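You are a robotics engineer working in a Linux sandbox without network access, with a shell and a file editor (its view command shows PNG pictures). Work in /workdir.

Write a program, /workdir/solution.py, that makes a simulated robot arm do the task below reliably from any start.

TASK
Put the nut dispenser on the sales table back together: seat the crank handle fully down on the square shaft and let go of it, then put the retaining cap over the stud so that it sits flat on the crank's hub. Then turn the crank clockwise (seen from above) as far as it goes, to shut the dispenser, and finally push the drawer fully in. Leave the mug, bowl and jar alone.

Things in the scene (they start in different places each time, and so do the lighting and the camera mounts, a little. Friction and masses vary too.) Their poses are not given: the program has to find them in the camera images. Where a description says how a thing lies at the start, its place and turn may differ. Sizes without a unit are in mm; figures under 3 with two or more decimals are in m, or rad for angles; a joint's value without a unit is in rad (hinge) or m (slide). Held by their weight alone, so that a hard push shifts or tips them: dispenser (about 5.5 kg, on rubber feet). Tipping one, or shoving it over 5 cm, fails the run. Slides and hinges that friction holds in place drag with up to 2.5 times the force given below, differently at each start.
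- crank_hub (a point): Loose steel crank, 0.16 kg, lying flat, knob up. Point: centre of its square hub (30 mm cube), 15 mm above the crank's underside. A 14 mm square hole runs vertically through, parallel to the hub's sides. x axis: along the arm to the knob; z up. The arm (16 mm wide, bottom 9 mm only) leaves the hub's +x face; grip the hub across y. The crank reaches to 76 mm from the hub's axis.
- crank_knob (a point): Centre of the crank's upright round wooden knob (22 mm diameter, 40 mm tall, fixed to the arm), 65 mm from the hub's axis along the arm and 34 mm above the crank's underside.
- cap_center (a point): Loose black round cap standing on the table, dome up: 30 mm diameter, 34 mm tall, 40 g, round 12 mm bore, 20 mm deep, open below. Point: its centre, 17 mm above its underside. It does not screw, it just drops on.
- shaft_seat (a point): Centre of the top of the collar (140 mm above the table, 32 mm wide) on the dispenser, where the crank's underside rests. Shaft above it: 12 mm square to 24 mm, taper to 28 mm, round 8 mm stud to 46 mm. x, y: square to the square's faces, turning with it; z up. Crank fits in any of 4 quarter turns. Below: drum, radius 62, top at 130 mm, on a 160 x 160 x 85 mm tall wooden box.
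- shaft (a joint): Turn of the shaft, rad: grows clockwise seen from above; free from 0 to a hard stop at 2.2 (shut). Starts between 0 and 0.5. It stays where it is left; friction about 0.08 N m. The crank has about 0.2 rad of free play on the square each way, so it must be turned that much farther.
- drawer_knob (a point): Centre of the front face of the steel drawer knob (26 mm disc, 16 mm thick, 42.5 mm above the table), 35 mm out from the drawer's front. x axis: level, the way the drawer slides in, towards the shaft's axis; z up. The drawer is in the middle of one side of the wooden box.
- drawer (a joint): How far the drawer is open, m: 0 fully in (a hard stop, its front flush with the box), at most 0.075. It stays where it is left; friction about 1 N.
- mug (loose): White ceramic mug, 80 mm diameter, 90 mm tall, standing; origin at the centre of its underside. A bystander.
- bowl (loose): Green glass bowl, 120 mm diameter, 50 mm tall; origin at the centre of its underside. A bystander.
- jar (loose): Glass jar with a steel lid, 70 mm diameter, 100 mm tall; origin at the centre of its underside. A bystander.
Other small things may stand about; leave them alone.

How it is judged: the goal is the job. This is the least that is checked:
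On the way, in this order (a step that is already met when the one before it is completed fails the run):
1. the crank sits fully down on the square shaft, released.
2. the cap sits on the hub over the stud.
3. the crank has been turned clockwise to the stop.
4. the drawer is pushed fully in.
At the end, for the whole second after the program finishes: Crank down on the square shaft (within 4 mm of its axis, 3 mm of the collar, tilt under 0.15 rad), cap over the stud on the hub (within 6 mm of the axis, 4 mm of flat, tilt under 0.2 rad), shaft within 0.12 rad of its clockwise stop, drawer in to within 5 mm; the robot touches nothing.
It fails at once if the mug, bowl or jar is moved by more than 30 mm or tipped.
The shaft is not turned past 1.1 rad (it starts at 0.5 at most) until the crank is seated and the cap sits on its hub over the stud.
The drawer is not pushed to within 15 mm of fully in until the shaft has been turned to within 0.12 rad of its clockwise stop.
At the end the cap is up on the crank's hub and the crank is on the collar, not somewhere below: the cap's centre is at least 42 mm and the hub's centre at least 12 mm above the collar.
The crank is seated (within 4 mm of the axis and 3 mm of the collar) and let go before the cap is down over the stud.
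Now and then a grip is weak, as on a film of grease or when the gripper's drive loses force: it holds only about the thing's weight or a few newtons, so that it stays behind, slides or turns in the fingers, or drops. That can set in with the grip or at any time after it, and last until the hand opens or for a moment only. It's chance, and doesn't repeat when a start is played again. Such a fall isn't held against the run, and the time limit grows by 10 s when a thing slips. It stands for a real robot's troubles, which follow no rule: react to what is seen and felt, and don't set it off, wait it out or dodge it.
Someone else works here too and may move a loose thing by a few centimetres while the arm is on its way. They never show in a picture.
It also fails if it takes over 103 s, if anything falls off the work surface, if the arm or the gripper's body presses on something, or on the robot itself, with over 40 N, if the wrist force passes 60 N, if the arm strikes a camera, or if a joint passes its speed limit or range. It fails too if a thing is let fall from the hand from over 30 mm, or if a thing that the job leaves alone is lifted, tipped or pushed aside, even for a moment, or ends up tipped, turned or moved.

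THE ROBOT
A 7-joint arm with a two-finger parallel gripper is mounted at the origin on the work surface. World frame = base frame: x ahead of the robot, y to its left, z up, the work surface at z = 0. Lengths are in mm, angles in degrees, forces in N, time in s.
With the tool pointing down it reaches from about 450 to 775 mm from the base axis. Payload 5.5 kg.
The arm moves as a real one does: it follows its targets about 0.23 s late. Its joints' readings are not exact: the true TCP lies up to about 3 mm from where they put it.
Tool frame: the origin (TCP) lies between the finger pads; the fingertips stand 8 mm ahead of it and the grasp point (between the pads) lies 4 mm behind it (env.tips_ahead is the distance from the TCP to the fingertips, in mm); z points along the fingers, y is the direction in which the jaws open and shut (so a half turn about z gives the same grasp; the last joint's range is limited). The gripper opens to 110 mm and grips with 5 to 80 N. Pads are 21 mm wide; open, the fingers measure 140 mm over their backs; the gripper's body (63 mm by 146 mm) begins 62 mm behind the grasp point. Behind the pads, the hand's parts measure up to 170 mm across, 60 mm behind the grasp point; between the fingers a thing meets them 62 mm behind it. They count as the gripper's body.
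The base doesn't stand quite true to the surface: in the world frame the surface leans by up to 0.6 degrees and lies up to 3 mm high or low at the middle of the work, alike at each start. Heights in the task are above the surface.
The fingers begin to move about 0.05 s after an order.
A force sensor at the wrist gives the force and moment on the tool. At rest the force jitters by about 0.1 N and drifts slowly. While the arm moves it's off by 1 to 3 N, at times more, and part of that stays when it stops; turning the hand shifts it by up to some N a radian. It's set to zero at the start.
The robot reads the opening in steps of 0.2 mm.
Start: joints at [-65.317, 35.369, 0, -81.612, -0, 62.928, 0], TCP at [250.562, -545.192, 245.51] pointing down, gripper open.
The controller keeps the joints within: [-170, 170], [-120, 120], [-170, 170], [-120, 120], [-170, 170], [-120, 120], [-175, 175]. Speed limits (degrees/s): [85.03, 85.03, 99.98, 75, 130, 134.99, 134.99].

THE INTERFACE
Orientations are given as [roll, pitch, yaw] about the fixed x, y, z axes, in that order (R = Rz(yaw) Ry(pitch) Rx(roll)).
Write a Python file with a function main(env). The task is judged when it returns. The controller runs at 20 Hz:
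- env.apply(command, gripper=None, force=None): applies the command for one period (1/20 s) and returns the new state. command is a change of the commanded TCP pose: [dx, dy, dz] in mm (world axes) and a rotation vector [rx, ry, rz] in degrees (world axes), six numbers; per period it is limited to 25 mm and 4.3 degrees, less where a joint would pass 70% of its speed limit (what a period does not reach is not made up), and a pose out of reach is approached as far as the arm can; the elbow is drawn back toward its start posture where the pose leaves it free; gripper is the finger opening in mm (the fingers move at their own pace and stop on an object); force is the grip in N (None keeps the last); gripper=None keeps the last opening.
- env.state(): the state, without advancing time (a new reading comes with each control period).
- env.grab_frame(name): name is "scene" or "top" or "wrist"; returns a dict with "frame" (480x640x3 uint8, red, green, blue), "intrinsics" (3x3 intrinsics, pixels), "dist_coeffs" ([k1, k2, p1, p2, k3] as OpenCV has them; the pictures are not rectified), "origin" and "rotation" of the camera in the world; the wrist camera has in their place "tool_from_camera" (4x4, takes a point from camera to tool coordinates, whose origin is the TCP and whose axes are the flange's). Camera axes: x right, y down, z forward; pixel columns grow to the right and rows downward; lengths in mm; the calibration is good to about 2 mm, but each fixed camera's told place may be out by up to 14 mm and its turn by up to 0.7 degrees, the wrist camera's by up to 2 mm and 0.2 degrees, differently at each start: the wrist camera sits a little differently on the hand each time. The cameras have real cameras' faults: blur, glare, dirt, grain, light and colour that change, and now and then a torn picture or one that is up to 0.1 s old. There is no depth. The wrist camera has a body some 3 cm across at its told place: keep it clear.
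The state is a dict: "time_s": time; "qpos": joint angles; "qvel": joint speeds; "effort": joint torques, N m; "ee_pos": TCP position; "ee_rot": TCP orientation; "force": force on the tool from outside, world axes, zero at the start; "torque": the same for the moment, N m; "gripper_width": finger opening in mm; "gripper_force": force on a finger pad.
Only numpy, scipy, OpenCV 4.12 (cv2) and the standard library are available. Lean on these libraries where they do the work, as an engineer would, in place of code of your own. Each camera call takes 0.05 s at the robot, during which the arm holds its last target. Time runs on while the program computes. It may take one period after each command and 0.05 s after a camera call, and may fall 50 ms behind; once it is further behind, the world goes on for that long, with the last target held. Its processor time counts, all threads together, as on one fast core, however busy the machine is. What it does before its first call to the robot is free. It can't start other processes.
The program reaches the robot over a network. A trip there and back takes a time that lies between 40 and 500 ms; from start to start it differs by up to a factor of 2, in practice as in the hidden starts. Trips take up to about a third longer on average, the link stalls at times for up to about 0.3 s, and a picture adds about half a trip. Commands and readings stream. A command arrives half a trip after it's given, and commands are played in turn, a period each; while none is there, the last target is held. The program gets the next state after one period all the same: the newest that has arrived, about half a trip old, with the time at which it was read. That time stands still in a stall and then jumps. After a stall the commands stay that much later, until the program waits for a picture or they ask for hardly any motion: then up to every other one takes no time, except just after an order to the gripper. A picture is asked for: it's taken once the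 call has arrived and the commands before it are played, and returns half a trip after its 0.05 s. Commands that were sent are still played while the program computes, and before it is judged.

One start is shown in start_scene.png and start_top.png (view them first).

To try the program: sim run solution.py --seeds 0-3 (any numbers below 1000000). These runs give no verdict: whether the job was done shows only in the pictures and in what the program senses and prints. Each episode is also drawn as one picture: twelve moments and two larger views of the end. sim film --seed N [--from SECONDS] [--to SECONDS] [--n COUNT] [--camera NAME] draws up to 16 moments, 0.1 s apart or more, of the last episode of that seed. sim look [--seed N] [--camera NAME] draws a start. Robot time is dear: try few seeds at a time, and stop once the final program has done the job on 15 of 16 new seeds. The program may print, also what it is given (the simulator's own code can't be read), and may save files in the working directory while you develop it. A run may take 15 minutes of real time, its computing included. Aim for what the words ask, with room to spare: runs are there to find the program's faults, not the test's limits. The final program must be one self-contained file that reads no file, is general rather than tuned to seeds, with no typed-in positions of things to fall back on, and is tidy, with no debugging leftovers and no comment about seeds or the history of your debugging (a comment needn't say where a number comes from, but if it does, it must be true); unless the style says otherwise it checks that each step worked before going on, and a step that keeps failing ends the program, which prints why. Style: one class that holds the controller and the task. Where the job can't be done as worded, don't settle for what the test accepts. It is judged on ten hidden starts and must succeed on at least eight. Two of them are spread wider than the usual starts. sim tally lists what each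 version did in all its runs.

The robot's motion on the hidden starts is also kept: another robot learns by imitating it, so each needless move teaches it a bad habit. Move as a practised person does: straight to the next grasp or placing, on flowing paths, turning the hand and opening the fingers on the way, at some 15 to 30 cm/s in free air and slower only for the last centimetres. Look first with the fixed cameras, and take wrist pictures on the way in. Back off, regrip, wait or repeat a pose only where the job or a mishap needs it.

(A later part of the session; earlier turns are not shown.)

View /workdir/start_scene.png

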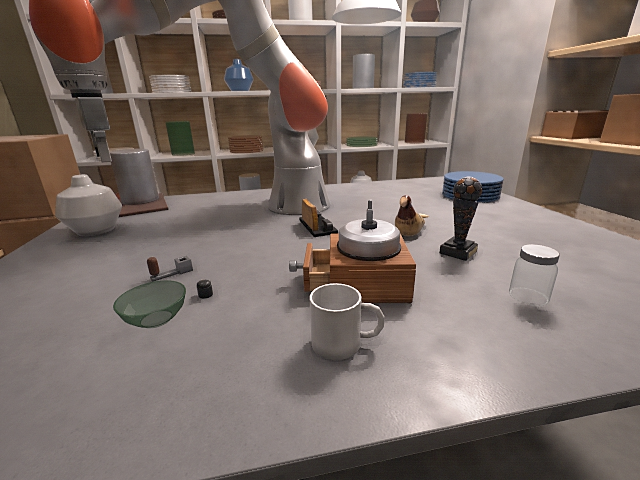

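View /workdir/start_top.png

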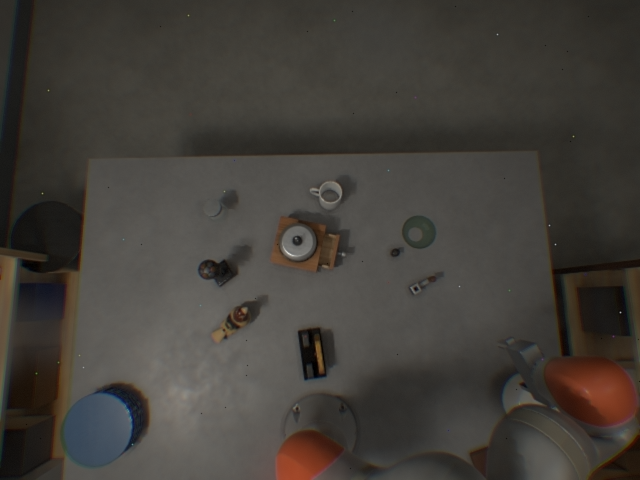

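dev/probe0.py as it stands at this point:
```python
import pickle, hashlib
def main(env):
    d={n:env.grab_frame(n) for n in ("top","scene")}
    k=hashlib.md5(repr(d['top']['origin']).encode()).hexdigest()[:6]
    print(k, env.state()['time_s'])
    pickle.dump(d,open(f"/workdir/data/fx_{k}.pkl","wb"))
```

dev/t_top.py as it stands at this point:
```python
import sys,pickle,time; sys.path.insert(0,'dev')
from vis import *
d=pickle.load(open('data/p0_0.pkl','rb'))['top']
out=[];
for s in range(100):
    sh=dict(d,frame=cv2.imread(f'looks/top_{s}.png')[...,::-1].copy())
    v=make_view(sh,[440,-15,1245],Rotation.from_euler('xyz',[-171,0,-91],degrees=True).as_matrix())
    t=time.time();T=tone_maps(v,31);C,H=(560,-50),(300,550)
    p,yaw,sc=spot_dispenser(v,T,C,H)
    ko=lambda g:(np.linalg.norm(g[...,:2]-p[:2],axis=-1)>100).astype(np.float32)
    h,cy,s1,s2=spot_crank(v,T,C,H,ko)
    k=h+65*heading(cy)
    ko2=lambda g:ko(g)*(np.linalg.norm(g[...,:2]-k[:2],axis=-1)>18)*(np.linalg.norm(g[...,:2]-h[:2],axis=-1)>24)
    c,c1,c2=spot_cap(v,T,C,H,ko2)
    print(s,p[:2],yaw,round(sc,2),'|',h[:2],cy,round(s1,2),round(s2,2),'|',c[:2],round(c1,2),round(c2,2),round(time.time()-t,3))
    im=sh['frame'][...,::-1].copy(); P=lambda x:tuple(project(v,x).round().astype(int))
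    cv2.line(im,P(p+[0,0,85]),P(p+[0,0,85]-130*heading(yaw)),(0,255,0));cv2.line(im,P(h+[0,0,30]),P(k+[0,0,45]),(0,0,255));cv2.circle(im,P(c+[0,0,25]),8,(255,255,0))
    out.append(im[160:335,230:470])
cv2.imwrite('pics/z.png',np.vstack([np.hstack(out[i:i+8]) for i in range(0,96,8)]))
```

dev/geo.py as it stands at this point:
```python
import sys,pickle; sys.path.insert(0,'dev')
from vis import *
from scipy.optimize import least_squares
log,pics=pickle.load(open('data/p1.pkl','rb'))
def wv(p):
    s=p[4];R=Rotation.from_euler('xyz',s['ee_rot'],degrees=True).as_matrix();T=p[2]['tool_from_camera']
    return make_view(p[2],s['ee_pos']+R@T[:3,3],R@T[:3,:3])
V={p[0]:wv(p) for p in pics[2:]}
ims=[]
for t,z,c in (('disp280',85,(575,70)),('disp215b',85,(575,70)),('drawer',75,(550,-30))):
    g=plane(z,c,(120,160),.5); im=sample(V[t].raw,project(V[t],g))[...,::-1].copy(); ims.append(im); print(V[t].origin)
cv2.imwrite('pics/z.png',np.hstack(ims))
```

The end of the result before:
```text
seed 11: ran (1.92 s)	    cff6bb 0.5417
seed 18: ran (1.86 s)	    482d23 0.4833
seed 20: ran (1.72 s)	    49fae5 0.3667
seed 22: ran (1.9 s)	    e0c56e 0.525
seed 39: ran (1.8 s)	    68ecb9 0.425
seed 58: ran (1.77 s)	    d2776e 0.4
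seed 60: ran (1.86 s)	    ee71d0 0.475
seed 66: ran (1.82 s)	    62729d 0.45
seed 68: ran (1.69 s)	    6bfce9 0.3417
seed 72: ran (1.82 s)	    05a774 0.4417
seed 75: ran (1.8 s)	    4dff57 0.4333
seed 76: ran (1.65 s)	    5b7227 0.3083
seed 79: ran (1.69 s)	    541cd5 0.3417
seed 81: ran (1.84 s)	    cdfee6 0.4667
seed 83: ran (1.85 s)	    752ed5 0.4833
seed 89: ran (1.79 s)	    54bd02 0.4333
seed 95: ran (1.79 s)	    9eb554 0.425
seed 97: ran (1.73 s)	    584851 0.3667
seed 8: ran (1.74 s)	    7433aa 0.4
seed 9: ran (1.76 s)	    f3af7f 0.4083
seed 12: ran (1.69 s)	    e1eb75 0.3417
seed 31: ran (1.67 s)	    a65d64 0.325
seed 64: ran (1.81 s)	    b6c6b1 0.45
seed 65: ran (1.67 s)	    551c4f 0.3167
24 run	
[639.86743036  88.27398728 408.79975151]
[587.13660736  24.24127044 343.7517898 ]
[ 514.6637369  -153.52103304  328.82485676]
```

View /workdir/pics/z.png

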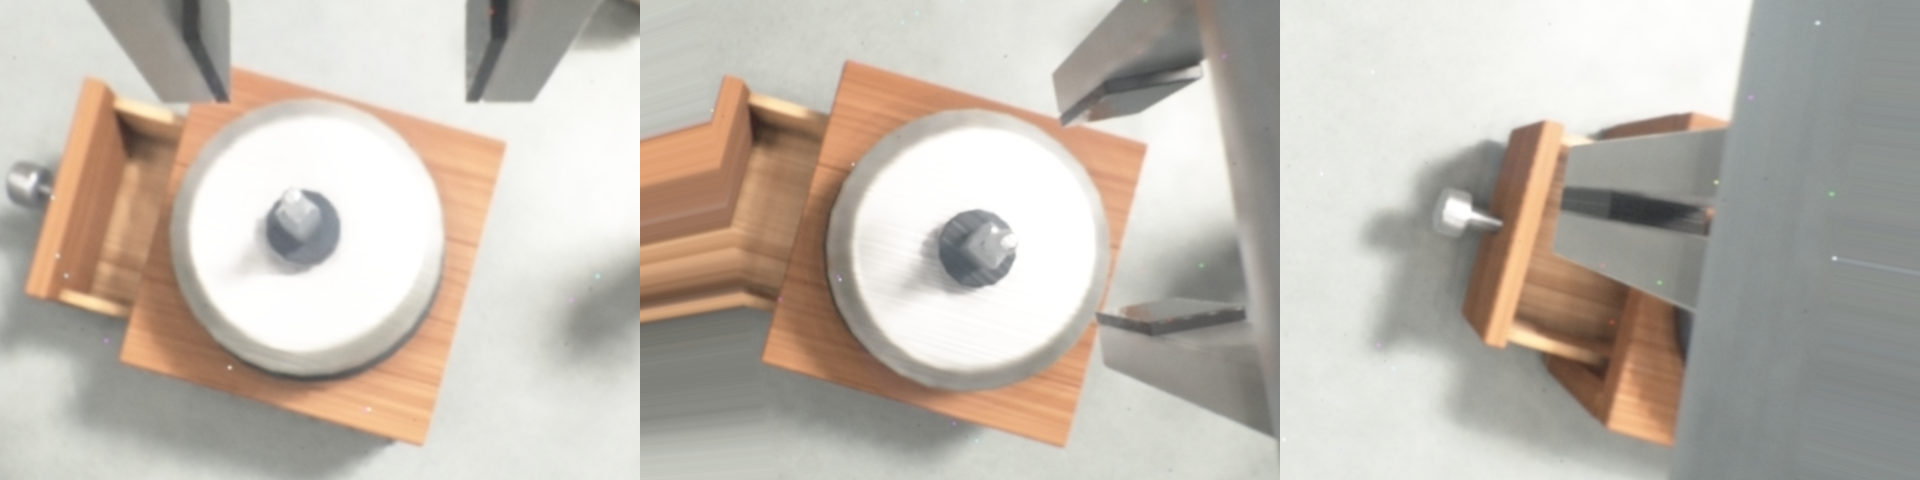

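```bash
cd /workdir; cat > dev/geo2.py <<'E'
exec(open('dev/geo.py').read().split('ims=[]')[0])
def seg(a,b,n):
    a,b=np.array(a,float),np.array(b,float);u=(np.arange(n)+.5)/n
    return np.hstack([a+u[:,None]*(b-a),np.tile((b-a)/np.linalg.norm(b-a),(n,1))])
def sq(h,z,n):
    c=[(h,-h,z),(h,h,z),(-h,h,z),(-h,-h,z)];return np.vstack([seg(c[i],c[(i+1)%4],n) for i in range(4)])
def circ(r,z,n):
    a=np.arange(n)*360/n;return np.hstack([r*heading(a)+[0,0,z],heading(a+90)])
def place(E,p):
    R=Rotation.from_euler('z',p[3],degrees=True).as_matrix();return E[:,:3]@R.T+p[:3],E[:,3:]@R.T
def bundle(views,model,x,reaches=(14,8,4,3)):
    for r in reaches:
        D=[]
        for v in views:
            P,T=model(x);uv=project(v,P);t=project(v,P+T)-uv;t/=np.linalg.norm(t,axis=1)[:,None];n=t[:,::-1]*[1,-1]
            o=np.arange(-r-1,r+2.)
            pr=sample(v.raw.astype(np.float32),uv[:,None,None]+np.arange(-2,3)[None,:,None,None]*t[:,None,None]+o[None,None,:,None]*n[:,None,None]).mean(1)
            g=np.linalg.norm(pr[:,2:]-pr[:,:-2],axis=2);k=g[:,1:-1].argmax(1)+1;i=np.arange(len(k))
            d=k-r+np.clip(.5*(g[i,k-1]-g[i,k+1])/(g[i,k-1]-2*g[i,k]+g[i,k+1]-1e-6),-1,1)
            ok=(g[i,k]>10)&(uv[:,1]<292)&(uv[:,1]>5)
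            D.append((v,n,uv+d[:,None]*n,ok))
        f=lambda x:np.concatenate([((project(v,model(x)[0])-q)*n).sum(1)[ok] for v,n,q,ok in D])
        s=least_squares(f,x,loss='cauchy',f_scale=r/6);x=s.x
    print(np.round(x,2),'med',np.median(abs(s.fun)).round(2),len(s.fun));return x
vs=[V[t] for t in ('disp280','disp215','disp215b')]
b=bundle(vs,lambda x:place(sq(x[4],0,20),x),[573,67,80,74,79.])
bundle(vs,lambda x:place(circ(x[3],0,40),[*x[:3],0]),[573,67,135,16.])
bundle(vs,lambda x:place(circ(x[3],0,60),[*x[:3],0]),[573,67,118,62.],(6,4,3))
bundle(vs,lambda x:place(circ(x[3],0,60),[*x[:3],0]),[573,67,127,51.],(6,4,3))
for v in vs: bundle([v],lambda x:place(sq(80,0,20),x),b[:4]); bundle([v],lambda x:place(circ(16,0,40),[*x[:3],0]),[573,67,135.])
vs=[V[t] for t in ('crank170','crank80')]
bundle(vs,lambda x:place(sq(x[4],0,8),x),[444,-402,28,12,15.],(8,5,3))
bundle(vs,lambda x:place(sq(x[4],0,6),x),[444,-402,28,12,7.],(8,5,3))
for t in ('crank170','crank80','cap150','cap70'):
    v=V[t];uv={'crank170':(361,217),'crank80':(380,263),'cap150':(346,205),'cap70':(361,241)}[t];r=v.R@np.linalg.solve(v.K,[*uv,1]);print(v.origin+r*(28-v.origin[2])/r[2])
E
python3 dev/geo2.py
```

```text
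[581.87  66.38  91.11  74.23  76.93] med 0.53 176
[581.06  66.01 142.43  15.3 ] med 0.51 120
[573.58  66.93 122.66  57.43] med 1.25 109
[575.54  68.08 126.33  53.82] med 1.11 108
[579.84  66.01  80.14  74.43] med 0.22 63
[578.39  65.11 130.11] med 0.27 40
[579.96  64.98  80.2   74.61] med 0.22 52
[578.22  64.14 131.27] med 0.24 39
[581.72  68.12  80.99  74.21] med 0.3 61
[580.47  68.77 130.67] med 0.27 39
[ 447.24 -400.97   35.4    16.12   10.84] med 0.22 19
[ 446.95 -397.66   51.44   11.37    9.46] med 0.0 8
[ 466.1278189  -401.34079051   28.        ]
[ 464.92131125 -401.94531145   28.        ]
[ 613.49627057 -295.02055722   28.        ]
[ 612.70681785 -296.21987155   28.        ]
```

```bash
cd /workdir; cat > dev/a_vision.py <<'E'
"""Reassemble the nut dispenser: seat the crank, cap it, turn it shut and push the drawer in.

The fixed cameras say roughly where things are; the wrist camera then fits edge models to them.
A held part and the place it goes to are measured in the same wrist picture, so that the errors
of the camera's mount cancel. The arm is very stiff, so every contact is made either slowly or
through a light grip that can give way.

Units are mm, degrees, N and s. The pose of a thing is [x, y, z, yaw, pitch] of the point where
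its axis meets its underside. An edge model has one row [point, direction] for each sample.
"""
from types import SimpleNamespace

import cv2
import numpy as np
from scipy.optimize import least_squares
from scipy.spatial.transform import Rotation

cv2.setNumThreads(1)

# The things.
HUB = 30.0
CRANK_ARM = 65.0
CAP_WIDTH = 30.0
KNOB_WIDTH = 22.0
SEAT = 140.0                      # top of the collar above the table
STUD = 46.0                       # top of the stud above the collar
SQUARE = 24.0                     # top of the square above the collar
SHUT = np.degrees(2.2)
PLAY = np.degrees(0.2)
LOOSEST = np.degrees(0.5)         # the shaft starts no further round than this
DRAWER_SHUT = 80.0 + 35.0         # from the shaft's axis to the face of the shut drawer's knob
CAP_PROFILE = [(15, 0), (15, 26), (13, 30), (7, 33.3)]
KNOB_PROFILE = [(8, 14), (11, 20), (11, 46), (8, 52)]

# The robot.
PERIOD = 0.05
REACH = (430.0, 775.0)
WRIST_RANGE = 160.0
JOINT_SPEEDS = 0.6 * np.array([85, 85, 75, 135, 135])     # joints 1, 2, 4, 6 and 7
PAD_HALF = 10.5
FINGER_THICKNESS = 15.0


# ---------------------------------------------------------------- geometry

def heading(angle):
    """Level unit vector(s) at an angle about z."""
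    a = np.radians(angle)
    return np.stack([np.cos(a), np.sin(a), np.zeros_like(a)], -1)


def bearing(vector):
    return np.degrees(np.arctan2(vector[..., 1], vector[..., 0]))


def wrap(angle, period=360.0):
    return (angle + period / 2) % period - period / 2


def apart(a, b):
    """Level distance."""
    return np.linalg.norm(np.asarray(a)[..., :2] - np.asarray(b)[..., :2], axis=-1)


def at_height(point, z):
    return np.array([point[0], point[1], z], float)


def make_pose(point, yaw=0.0, pitch=0.0):
    return np.array([*point[:3], yaw, pitch], float)


def attitude(pose):
    return Rotation.from_euler("ZY", np.asarray(pose)[..., 3:5], degrees=True).as_matrix()


def placed(points, pose):
    """World coordinates of a thing's points, for one pose or an array of poses."""
    return np.asarray(points, float) @ np.swapaxes(attitude(pose), -1, -2) + np.asarray(pose)[..., None, :3]


def ring(radius, z, count=16):
    return radius * heading(np.arange(count) * 360.0 / count) + [0, 0, z]


def lathe(profile):
    return np.vstack([ring(radius, z, 32) for radius, z in profile])


def block(xs, ys, zs):
    return np.stack(np.meshgrid(xs, ys, zs, indexing="ij"), -1).reshape(-1, 3).astype(float)


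def square(half, z):
    return np.array([[half, -half, z], [half, half, z], [-half, half, z], [-half, -half, z]], float)


def plane(z, centre, half, step):
    """A level grid of points, x along the rows and y along the columns."""
    x, y = (c + step * np.arange(-round(h / step), round(h / step) + 1) for c, h in zip(centre, half))
    return block(x, y, [z]).reshape(len(x), len(y), 3)


def edges_along(corners, spacing, closed=True):
    """Edge model of a polygon or an open line."""
    corners = np.asarray(corners, float)
    steps = np.diff(np.vstack([corners, corners[:1]]) if closed else corners, axis=0)
    ends = np.cumsum(np.linalg.norm(steps, axis=1))
    count = max(round(ends[-1] / spacing), 1)
    along = (np.arange(count) + 0.5) * ends[-1] / count
    side = np.searchsorted(ends, along)
    directions = steps[side] / np.linalg.norm(steps[side], axis=1, keepdims=True)
    return np.hstack([corners[side] + steps[side] - directions * (ends[side] - along)[:, None], directions])


# ---------------------------------------------------------------- pictures

def make_view(shot, origin, rotation):
    """A picture with its camera's pose; `clear` is 0 where something hides the scene."""
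    return SimpleNamespace(image=shot["frame"].astype(np.float32), frame=shot["frame"],
                           matrix=np.asarray(shot["intrinsics"]), distortion=np.asarray(shot["dist_coeffs"]),
                           origin=np.asarray(origin, float), rotation=rotation,
                           clear=np.pad(np.ones((474, 634), np.uint8), 3))


def project(view, points):
    local = (points - view.origin) @ view.rotation
    xy = local[..., :2] / np.maximum(local[..., 2:], 1.0)
    r2 = np.minimum(xy[..., :1] ** 2 + xy[..., 1:] ** 2, 2.0)
    xy = xy * (1 + r2 * (view.distortion[0] + r2 * view.distortion[1]))
    return xy * np.diag(view.matrix)[:2] + view.matrix[:2, 2]


def sample(image, pixels):
    grid = pixels.reshape(-1, pixels.shape[-2], 2).astype(np.float32)
    values = cv2.remap(image, grid, None, cv2.INTER_LINEAR, borderMode=cv2.BORDER_REPLICATE)
    return values.reshape(pixels.shape[:-1] + image.shape[2:])


def hidden_by(view, solids, margin=4):
    """A copy of the view in which convex solids, given by their points, hide what is behind."""
    clear = view.clear.copy()
    for points in solids:
        hull = cv2.convexHull(project(view, points).round().astype(np.int32))
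        cv2.fillConvexPoly(clear, hull, 0)
        if margin:
            cv2.polylines(clear, [hull], True, 0, 2 * margin)
    return SimpleNamespace(**{**vars(view), "clear": clear})


def silhouette(view, points, pose, spacing):
    """Edge model of a convex solid's outline."""
    hull = cv2.convexHull(project(view, placed(points, pose)).astype(np.float32), returnPoints=False)
    return edges_along(points[hull[:, 0]], spacing)


def unhidden(view, edges, pose, solids):
    """The samples of a thing's edge model that its own solids don't hide."""
    rest = hidden_by(view, [placed(points, pose) for points in solids], 2)
    return edges[sample(rest.clear, project(view, placed(edges[:, :3], pose))) > 0]


def tone_maps(view, shrink):
    """Lightness, redness and greenness as log ratios to the table around each pixel."""
    small = cv2.resize(view.frame, None, fx=1 / shrink, fy=1 / shrink, interpolation=cv2.INTER_AREA)
    table = cv2.blur(cv2.medianBlur(small, 31).astype(np.float32), (3, 3))
    image = cv2.GaussianBlur(view.image, (0, 0), 0.15 * shrink)
    ratio = cv2.log((image + 6) / (cv2.resize(table, image.shape[1::-1]) + 6))
    return cv2.transform(ratio, np.array([[.3, .5, .2], [1, -.5, -.5], [-.5, 1, -.5]]))


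def disc_mean(image, radius):
    n = int(radius) + 1
    kernel = np.clip(radius + 0.5 - np.hypot(*np.mgrid[-n:n + 1, -n:n + 1]), 0, 1)
    return cv2.filter2D(image, -1, kernel / kernel.sum())


def peaks(score, count, spacing):
    rows, columns = np.nonzero(score == cv2.dilate(score, np.ones((spacing, spacing), np.uint8)))
    best = np.argsort(-score[rows, columns])[:count]
    return rows[best], columns[best]


# ---------------------------------------------------------------- edge models

def edge_field(image, blur):
    """Edge directions as doubled-angle vectors, of length 1 on a clear edge of either sign."""
    smooth = cv2.GaussianBlur(image, (0, 0), blur)
    gx, gy = cv2.Sobel(smooth, -1, 1, 0), cv2.Sobel(smooth, -1, 0, 1)
    xx, yy, xy = (cv2.transform(a * b, np.ones((1, 3))) for a, b in ((gx, gx), (gy, gy), (gx, gy)))
    noise = 4 * np.median((xx + yy)[::4, ::4]) + 50
    return np.dstack([yy - xx, -2 * xy]) / (xx + yy + noise)[..., None]


def doubled(directions):
    angle = 2 * np.arctan2(directions[..., 1], directions[..., 0])
    return np.stack([np.cos(angle), np.sin(angle)], -1)


def in_picture(view, edges, pose):
    """Pixels and unit directions of an edge model."""
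    pixels = project(view, placed(edges[:, :3], pose))
    along = project(view, placed(edges[:, :3] + edges[:, 3:], pose)) - pixels
    return pixels, along / (np.linalg.norm(along, axis=-1, keepdims=True) + 1e-9)


def agreement(view, edges, pose):
    """How well the picture's edges follow the model at the pose(s): 0 by chance, 1 at best."""
    pixels, along = in_picture(view, edges, pose)
    seen = sample(view.clear, pixels) > 0
    votes = (sample(view.field, pixels) * doubled(along)).sum(-1)
    return (votes * seen).sum(-1) / np.maximum(seen.sum(-1), 0.3 * len(edges) + 1)


def match_flat(view, edges, guess, half, step, yaws, count):
    """Best poses for a flat, level edge model within `half` of a guess."""
    size = int(np.linalg.norm(edges[:, :2], axis=1).max() / step) + 2
    grid = plane(guess[2] + edges[0, 2], guess[:2], [half + size * step] * 2, step)
    pixels = project(view, grid)
    field = edge_field(sample(cv2.blur(view.image, (2, 2)), pixels + 0.5), 0.9)
    field *= sample(view.clear, pixels)[..., None]
    scores = []
    for yaw in yaws:
        turn = attitude(make_pose(guess, yaw)).T
        cells = np.round((edges[:, :3] @ turn)[:, :2] / step).astype(int) + size
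        kernel = np.zeros((2 * size + 1, 2 * size + 1, 2), np.float32)
        kernel[cells[:, 0], cells[:, 1]] = doubled((edges[:, 3:] @ turn)[:, 1::-1])
        scores.append(cv2.matchTemplate(field, kernel, cv2.TM_CCORR))
    rows, columns = peaks(np.max(scores, 0), count, 7)
    return np.array([[*grid[r + size, c + size, :2], guess[2], yaws[k], 0.0]
                     for r, c, k in zip(rows, columns, np.argmax(scores, 0)[rows, columns])])


def fit_edges(view, edges, pose, spread, reaches=(6, 3, 2)):
    """Pull an edge model onto the picture's edges; `spread` says how far each part of the pose may be out."""
    start, spread = np.array(pose, float), np.array(spread, float)
    free = np.eye(5)[spread > 0] * spread
    change = np.zeros(len(free))
    for reach in reaches:
        pixels, along = in_picture(view, edges, start + change @ free)
        across = along[:, ::-1] * [1, -1]
        offsets = np.arange(-reach - 2, reach + 3.0)
        strips = (pixels[:, None, None] + np.arange(-2, 3)[:, None, None] * along[:, None, None]
                  + offsets[:, None] * across[:, None, None])
        profile = sample(view.image, strips).mean(1)
        slope = np.linalg.norm(profile[:, 2:] - profile[:, :-2], axis=2)
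        left, middle, right = slope[:, :-2], slope[:, 1:-1], slope[:, 2:]
        merit = middle * (middle >= np.maximum(left, right)) * np.exp(-0.7 * (offsets[2:-2] / reach) ** 2)
        best = np.arange(len(edges)), merit.argmax(1)
        shift = offsets[2:-2][best[1]] + np.clip(
            0.5 * (right - left)[best] / np.maximum((2 * middle - left - right)[best], 1e-3), -1, 1)
        targets = pixels + shift[:, None] * across
        weight = (sample(view.clear, pixels) > 0) * merit[best] / (merit[best] + 0.5 * np.median(merit[best]) + 1)

        def misfit(x):
            gap = ((project(view, placed(edges[:, :3], start + x @ free)) - targets) * across).sum(1)
            return np.r_[weight * np.arcsinh(gap * 6 / reach) / (1 + (gap / reach) ** 2) ** 0.5, x]

        change = least_squares(misfit, change, method="lm", ftol=1e-3, xtol=1e-3, max_nfev=60).x
    pose = start + change @ free
    return pose, float(agreement(view, edges, pose))


HUB_SOLID = block([-15, 15], [-15, 15], [0, HUB])
ARM_SOLID = block([15, 76], [-8, 8], [0, 9])
KNOB_SOLID = lathe(KNOB_PROFILE) + [CRANK_ARM, 0, 0]
CAP_SOLID = lathe(CAP_PROFILE)
DRUM_SOLID = lathe([(62, 86), (62, 119), (52, 130)])
COLLAR_SOLID = lathe([(16, 130), (16, SEAT)])
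SHAFT_SOLID = np.vstack([block([-6, 6], [-6, 6], [SEAT, SEAT + SQUARE]), ring(4, SEAT + STUD)])
STUD_SOLID = lathe([(4, SEAT + 28), (4, SEAT + STUD)])
HUB_TOP = np.vstack([edges_along(square(15, HUB), 4), edges_along(square(7, HUB), 2.8)])
BOX_TOP = edges_along(square(80, 85), 8)


def crank_edges(view, pose):
    arm = np.vstack([edges_along([[17, y, 7], [62, y, 7]], 4, closed=False) for y in (-8, 8)])
    hub = silhouette(view, HUB_SOLID, pose, 4)
    flanks = hub[(hub[:, 2] < HUB - 1) & ((hub[:, 0] < 14) | (np.abs(hub[:, 1]) > 9))]
    return np.vstack([HUB_TOP, flanks, unhidden(view, arm, pose, [HUB_SOLID, KNOB_SOLID]),
                      silhouette(view, KNOB_SOLID, pose, 4)])


def dispenser_edges(view, pose):
    collar = unhidden(view, silhouette(view, COLLAR_SOLID, pose, 2), pose, [SHAFT_SOLID])
    return np.vstack([unhidden(view, BOX_TOP, pose, [DRUM_SOLID]), collar])


# ---------------------------------------------------------------- finding things in the fixed cameras

def spot_dispenser(view, tones, area):
    """A ring of wood around a steel drum; the drawer is on the side with more wood."""
    grid = plane(85, *area, 4)
    wood = np.clip(tones[..., 1], 0, 0.3)
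    flat = sample(wood, project(view, grid))
    outer, inner = disc_mean(flat, 82 / 4), disc_mean(flat, 60 / 4)
    centre = grid[peaks((outer * 82 ** 2 - inner * 60 ** 2) / (82 ** 2 - 60 ** 2) - inner, 1, 9)][0]
    poses = match_flat(view, BOX_TOP, at_height(centre, 0), 15, 2.5, np.arange(0, 90, 3.0), 1)
    pose, score = fit_edges(view, dispenser_edges(view, poses[0]), poses[0], [10, 10, 0, 5, 0], (2, 2))
    sides = pose + np.outer([0, 90, 180, 270], [0, 0, 0, 1, 0])
    beyond = sample(wood, project(view, placed(block([-92, -100, -108], range(-45, 46, 15), [70]), sides)))
    return sides[beyond.mean(1).argmax()], score


def spot_mug(view, tones, area, keep_out):
    """A white rim with table around it; gives its centre and its handle's."""
    grid = plane(90, *area, 3)
    light = sample(np.clip(tones[..., 0], -0.1, 0.5), project(view, grid))
    rims = (disc_mean(light, 14) * 14 ** 2 - disc_mean(light, 11) * 11 ** 2) * keep_out(grid)
    spots = grid[peaks(rims, 12, 9)] * [1, 1, 0]

    def tone(points):
        return sample(tones, project(view, spots[:, None] + points))

    rim = tone(ring(37, 90, 24))
    score = (np.percentile(rim[..., 0] - tone(ring(49, 90, 24))[..., 0], 30, axis=1)
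             + np.median(rim[..., 0], 1) - np.median(tone(ring(15, 10))[..., 0], 1) - np.abs(rim[..., 1]).mean(1))
    best = score.argmax()
    handle = sum(tone(ring(radius, 70, 48))[best, :, 0] for radius in (52, 57, 62))
    return spots[best], spots[best] + ring(56, 0, 48)[handle.argmax()]


def spot_bowl(view, tones, area):
    grid = plane(50, *area, 5)
    green = sample(np.clip(tones[..., 2], -0.05, 0.15), project(view, grid))
    return grid[peaks(disc_mean(green, 12) - 0.5 * disc_mean(green, 17), 1, 9)][0]


def spot_cranks(view, tones, area, keep_out):
    """Poses and scores of places that look like a holed hub with a brown knob, alone on the table."""
    grid = plane(HUB, *area, 2.5)
    light = sample(tones[..., 0], project(view, grid))
    hubs = grid[peaks((disc_mean(light, 5.6) - disc_mean(light, 2)) * keep_out(grid), 40, 5)] * [1, 1, 0]
    yaws = np.arange(0, 360, 6.0)
    turns = np.outer(yaws, [0, 0, 0, 1, 0])

    def tone(points):
        return sample(tones, project(view, hubs[:, None, None] + placed(points, turns)))

    rim = np.sort(sample(tones[..., 0], project(view, hubs[:, None] + ring(11.5, HUB, 12))), 1)[:, :6].mean(1)
    hole = rim - sample(tones[..., 0], project(view, hubs[:, None] + ring(2, HUB, 4))).mean(1)
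    knob = tone(ring(5, 45, 4) + [CRANK_ARM, 0, 0]).mean(2)
    around = np.sort(tone(ring(21, 45, 8) + [CRANK_ARM, 0, 0]), 2)
    brown = knob[..., 1] - around[..., 5, 1] + 0.3 * np.clip(around[..., 4, 0] - knob[..., 0], -0.5, 0.5)
    beside = tone(block([-25, 0, 25, 50], [-28, 28], [15]))
    steel = tone(np.vstack([ring(11, HUB, 4), block([25, 35], [0], [9])]))
    clutter = (np.abs(beside[..., 1]).mean(2) + np.abs(steel[..., 1].mean(2))
               + 0.5 * np.sort(np.abs(beside[..., 0]), 2)[..., 4])
    score = np.sqrt(np.clip(hole[:, None], 0, 0.7) * np.clip(brown, 0, 0.7)) - clutter
    return np.c_[hubs, yaws[score.argmax(1)], np.zeros(len(hubs))], score.max(1)


def blob_contrast(view, tones, centres, inner, outer):
    """Tones of upright discs facing the camera, and of the rings around them."""
    facing = view.rotation.T
    body = sample(tones, project(view, centres[..., None, :] + np.vstack([ring(inner, 0, 8), ring(inner / 2, 0, 4)]) @ facing))
    around = sample(tones, project(view, centres[..., None, :] + ring(outer, 0, 12) @ facing))
    return np.sort(body, -2)[..., 6, :], np.sort(around, -2)


def cap_likeness(view, tones, centres):
    """Score for a small, dark, colourless blob with table around it."""
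    body, around = blob_contrast(view, tones, centres, 10, 28)
    contrast = np.minimum(around[..., 4, 0], 0) - np.maximum(body[..., 0], -0.9)
    return (contrast - 2 * np.maximum(body[..., 1:] - 0.05, 0).sum(-1)
            - np.abs(around[..., 6, 0]) * 0.5 - np.abs(around[..., 6, 1:]).sum(-1))


def knob_likeness(view, tones, centres):
    """Score for a small brown blob."""
    body, around = blob_contrast(view, tones, centres, 7, 28)
    return np.minimum(body[..., 1], 0.5) - np.maximum(around[..., 9, 1], 0)


def spot_caps(view, tones, area, keep_out):
    """Poses and scores of places that look like the cap."""
    grid = plane(22, *area, 2.5)
    light = sample(np.maximum(tones[..., 0], -0.9), project(view, grid))
    spots = grid[peaks((disc_mean(light, 10) - disc_mean(light, 5.6)) * keep_out(grid), 30, 7)]
    return np.c_[spots[:, :2], np.zeros((len(spots), 3))], cap_likeness(view, tones, spots)


def second_opinion(view, tones, likeness, centres):
    """Best score near each centre in another fixed camera, whose calibration may differ by centimetres."""
    shifts = plane(0, (0, 0), (32, 32), 4).reshape(-1, 3) @ view.rotation.T
    return likeness(view, tones, centres[:, None] + shifts).max(1)


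# ---------------------------------------------------------------- measuring things in the wrist camera

def measure_crank(view, guess, half):
    """The crank lying level within `half` of a guess, turned any way."""
    tones = tone_maps(view, 8)
    hubs = match_flat(view, HUB_TOP, guess, half, 1.0, np.arange(0, 90, 7.5), 6)
    poses = (hubs[:, None] + np.outer([0, 90, 180, 270], [0, 0, 0, 1, 0])).reshape(-1, 5)
    knobs = project(view, placed(ring(6, 42, 8) + [CRANK_ARM, 0, 0], poses))
    brown = np.where(sample(view.clear, knobs) > 0, np.clip(sample(tones[..., 1], knobs), 0, 0.25), 0.05)
    arm = np.vstack([edges_along([[20, y, 7], [50, y, 7]], 3, closed=False) for y in (-8, 8)])
    score = agreement(view, HUB_TOP, poses) + 0.3 * agreement(view, arm, poses) + 2 * brown.mean(1)
    pose = poses[score.argmax()]
    pose, _ = fit_edges(view, HUB_TOP, pose, [3, 3, 3, 5, 0], (3,))
    return fit_edges(view, crank_edges(view, pose), pose, [3, 3, 3, 3, 0], (4, 2))


def measure_held_crank(view, guess):
    """The crank between the fingers, where it may have slid or pitched."""
    pose, score = fit_edges(view, crank_edges(view, guess), guess, [3, 3, 3, 2, 1])
    if score > 0.5:
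        return pose, score
    moves = block(np.arange(-9, 9.1, 1.5), np.arange(-12, 13, 2), np.arange(-12, 85, 6))
    poses = np.tile(guess, (len(moves), 1))
    poses[:, 4] = moves[:, 2]
    pivots = guess[:3] + np.outer(moves[:, 0], heading(guess[3])) + np.outer(moves[:, 1] + 20, [0, 0, 1])
    poses[:, :3] = pivots - 20 * attitude(poses)[:, :, 2]
    scores = [agreement(view, crank_edges(view, group[len(group) // 2]), group)
              for group in (poses[poses[:, 4] == pitch] for pitch in np.unique(moves[:, 2]))]
    best = poses[np.transpose(scores).argmax()]
    moved, moved_score = fit_edges(view, crank_edges(view, best), best, [3, 3, 3, 2, 5])
    return (moved, moved_score) if moved_score > score else (pose, score)


def measure_cap(view, guess, half, keep_out):
    """The cap standing within `half` of a guess."""
    tones = tone_maps(view, 8)
    rim = edges_along(ring(14.5, 26, 48), 2)
    poses = match_flat(view, rim, guess, half, 1.0, [0.0], 12)
    score = agreement(view, rim, poses) + cap_likeness(view, tones, poses[:, :3] + [0, 0, 22])
    pose = poses[(score - 9 * (1 - keep_out(poses))).argmax()]
    pose, score = fit_edges(view, cap_edges(view, pose), pose, [3, 3, 0, 0, 0], (4, 2))
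    return pose, min(score, 0.2 + 2 * cap_likeness(view, tones, pose[None, :3] + [0, 0, 22])[0])


def cap_edges(view, pose):
    return silhouette(view, CAP_SOLID, pose, 2)


def measure_held_cap(view, guess):
    """The cap between the fingers, where it may have slid."""
    edges = cap_edges(view, guess)
    moves = block(np.arange(-6, 6.1), np.arange(-3, 3.1), np.arange(-8, 9, 2))
    poses = np.c_[placed(moves, guess), np.tile(guess[3:], (len(moves), 1))]
    best = poses[(agreement(view, edges, poses) - 0.01 * np.linalg.norm(moves, axis=1)).argmax()]
    return fit_edges(view, edges, best, [2, 2, 1, 0, 0], (4, 2))


def measure_dispenser(view, guess, half):
    poses = match_flat(view, unhidden(view, BOX_TOP, guess, [DRUM_SOLID]), guess, half, 2.0,
                       guess[3] + np.arange(-6, 6.1, 2), 3)
    fits = [fit_edges(view, dispenser_edges(view, pose), pose, [5, 5, 5, 2, 0], (8, 4)) for pose in poses[:2]]
    pose = max(fits, key=lambda fit: fit[1])[0]
    return fit_edges(view, dispenser_edges(view, pose), pose, [5, 5, 5, 2, 0], (3, 2))


def measure_shaft(view, dispenser):
    """The shaft's clockwise turn against the box, which its square shows to within a quarter turn."""
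    rest = hidden_by(view, [placed(STUD_SOLID, dispenser)], 1)
    turns = np.arange(-30, 60, 1.5)
    scores = []
    for turn in turns:
        pose = dispenser - [0, 0, 0, turn, 0]
        outline = silhouette(view, SHAFT_SOLID[:8], pose, 1)
        edges = np.vstack([edges_along(square(6, SEAT + SQUARE), 1), outline[outline[:, 2] < SEAT + SQUARE - 1]])
        shifts = np.c_[block([-.4, 0, .4], [-.4, 0, .4], [0]), np.zeros((9, 2))]
        scores.append(agreement(rest, edges, pose + shifts).max())
    view.scores = scores
    return turns[np.argmax(scores)], max(scores)


def measure_drawer(view, dispenser):
    """How far the drawer is open."""
    front = np.vstack([edges_along(block([-80, -70], [-57, 57], [76])[[0, 1, 3, 2]], 4),
                       silhouette(view, (lathe([(13, 0), (13, 16)]))[:, ::-1] + [-DRAWER_SHUT, 0, 42.5],
                                  dispenser - make_pose(40 * heading(dispenser[3])), 2)])
    openings = np.arange(-2, 80, 0.5)
    scores = agreement(view, front, dispenser - np.outer(openings, make_pose(heading(dispenser[3]))))
    return openings[scores.argmax()], scores.max()
E
cat > dev/t_fixed.py <<'E'
import sys,pickle,time,re; sys.path.insert(0,'dev')
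from a_vision import *
def fv(sh):
    v=make_view(sh,sh['origin'],Rotation.from_euler('xyz',sh['rotation'],degrees=True).as_matrix()); v.field=edge_field(v.image,.8); return v
items=[(s,pickle.load(open(f'data/fx_{k}.pkl','rb'))) for s,k in re.findall(r'seed (\d+):.*?\n    (\w{6}) ',open('data/fx.txt').read(),re.S)]
if len(sys.argv)>1:
    d=items[0][1]['top']
    items=[(s,{'top':dict(d,frame=cv2.imread(f'looks/top_{s}.png')[...,::-1].copy(),origin=[440,-15,1245],rotation=[-171,0,-91])}) for s in range(100)]
out=[]
for s,d in items:
    t=time.time();v=fv(d['top']);T=tone_maps(v,4);A=((560,-50),(300,550))
    p,sc=spot_dispenser(v,T,A)
    ko=lambda g:((apart(g,p)>100)&(apart(g,p-make_pose(90*heading(p[3])))>60)).astype(np.float32)
    mug,hd=spot_mug(v,T,A,ko);bowl=spot_bowl(v,T,A)
    ko1=lambda g:ko(g)*(apart(g,mug)>45)*(apart(g,bowl)>50)
    P,S=spot_cranks(v,T,A,ko1);i=np.argsort(-S)[:6];P,S=P[i],S[i];S2=0*S
    if 'scene' in d:
        w=fv(d['scene']);W=tone_maps(w,4);S2=second_opinion(w,W,knob_likeness,placed([[65,0,36]],P)[:,0])
    i=np.argsort(-S-.5*S2);h=P[i[0]];k=h[:3]+65*heading(h[3])
    ko2=lambda g:ko1(g)*(apart(g,k)>18)*(apart(g,h)>24)
    Q,C=spot_caps(v,T,A,ko2);j=np.argsort(-C)[:8];Q,C=Q[j],C[j];C2=0*C
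    if 'scene' in d: C2=second_opinion(w,W,cap_likeness,Q[:,:3]+[0,0,17])
    j=np.argsort(-C-.5*C2);c=Q[j[0]]
    if len(sys.argv)==1: print(s,p[3].round(),round(sc,2),'|',S[i[:2]].round(2),S2[i[:2]].round(2),'|',C[j[:3]].round(2),C2[j[:3]].round(2),round(time.time()-t,3))
    im=d['top']['frame'][...,::-1].copy(); X=lambda x,z:tuple(project(v,at_height(x,z)).round().astype(int))
    cv2.line(im,X(p,85),X(p[:3]-130*heading(p[3]),85),(0,255,0));cv2.line(im,X(h,30),X(k,45),(0,0,255));cv2.circle(im,X(c,25),8,(255,255,0));cv2.line(im,X(mug,90),X(hd,70),(255,0,255));cv2.circle(im,X(bowl,50),3,(0,255,255));cv2.putText(im,str(s),(232,172),0,.4,(255,255,255))
    out.append(im[160:335,230:470])
n=len(out)//8*8
cv2.imwrite('pics/z.png',np.vstack([np.hstack(out[i:i+8]) for i in range(0,n,8)]))
E
export OMP_NUM_THREADS=1; python3 dev/t_fixed.py; cp pics/z.png pics/z1.png; python3 dev/t_fixed.py all
```

View /workdir/pics/z1.png

View /workdir/pics/z.png

```text
11 76.0 0.72 | [0.06 0.01] [0.5 0.5] | [0.26 0.05 0.12] [0.8  0.84 0.44] 0.38
18 77.0 0.84 | [0.25 0.09] [0.32 0.2 ] | [0.4  0.23 0.16] [0.53 0.81 0.81] 0.319
20 91.0 0.79 | [0.3  0.11] [0.5 0.5] | [0.7  0.2  0.15] [0.89 0.86 0.84] 0.334
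22 95.0 0.8 | [0.39 0.17] [0.5 0.5] | [0.47 0.34 0.38] [0.86 0.45 0.37] 0.311
39 84.0 0.81 | [0.35 0.2 ] [0.5 0.5] | [0.21 0.11 0.2 ] [0.89 0.78 0.57] 0.29
58 80.0 0.85 | [0.32 0.04] [0.39 0.4 ] | [0.55 0.27 0.43] [0.54 0.81 0.02] 0.293
60 105.0 0.82 | [0.18 0.16] [0.49 0.49] | [0.84 0.48 0.27] [0.89 0.71 0.84] 0.284
66 95.0 0.85 | [0.34 0.17] [0.47 0.41] | [0.68 0.57 0.34] [0.87 0.5  0.86] 0.302
68 94.0 0.83 | [0.35 0.28] [0.5 0.5] | [0.36 0.29 0.14] [0.88 0.73 0.7 ] 0.296
72 78.0 0.81 | [0.14 0.02] [0.47 0.46] | [0.4  0.1  0.22] [0.89 0.56 0.24] 0.298
75 97.0 0.8 | [0.32 0.13] [0.18 0.17] | [0.54 0.29 0.32] [0.24 0.46 0.21] 0.296
76 96.0 0.61 | [ 0.12 -0.01] [0.23 0.32] | [0.19 0.19 0.1 ] [0.64 0.57 0.57] 0.306
79 75.0 0.85 | [0.38 0.18] [0.39 0.39] | [0.47 0.33 0.35] [0.48 0.77 0.62] 0.309
81 94.0 0.8 | [0.29 0.08] [0.06 0.13] | [0.46 0.19 0.17] [0.53 0.72 0.74] 0.299
83 84.0 0.81 | [0.47 0.1 ] [0.1 0.1] | [0.63 0.51 0.12] [0.89 0.19 0.87] 0.31
89 76.0 0.81 | [0.38 0.08] [0.43 0.43] | [0.58 0.43 0.31] [0.89 0.43 0.56] 0.318
95 86.0 0.78 | [0.29 0.13] [0.03 0.23] | [0.39 0.39 0.32] [0.64 0.31 0.37] 0.305
97 105.0 0.77 | [0.31 0.1 ] [0.3  0.31] | [0.41 0.18 0.11] [0.89 0.54 0.6 ] 0.294
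8 99.0 0.83 | [0.34 0.04] [0.5 0.5] | [0.71 0.41 0.07] [0.86 0.36 0.41] 0.308
9 99.0 0.72 | [0.49 0.33] [0.5 0.5] | [0.57 0.24 0.22] [0.85 0.7  0.71] 0.302
12 80.0 0.86 | [0.43 0.19] [0.3 0.3] | [0.74 0.57 0.27] [0.88 0.66 0.62] 0.307
31 90.0 0.65 | [0.39 0.15] [0.5 0.5] | [0.38 0.11 0.11] [0.7  0.88 0.85] 0.323
64 84.0 0.85 | [0.43 0.17] [0.26 0.26] | [0.65 0.3  0.32] [0.89 0.77 0.63] 0.312
65 82.0 0.74 | [0.4  0.39] [0.47 0.47] | [0.79 0.33 0.36] [0.89 0.84 0.52] 0.314
```

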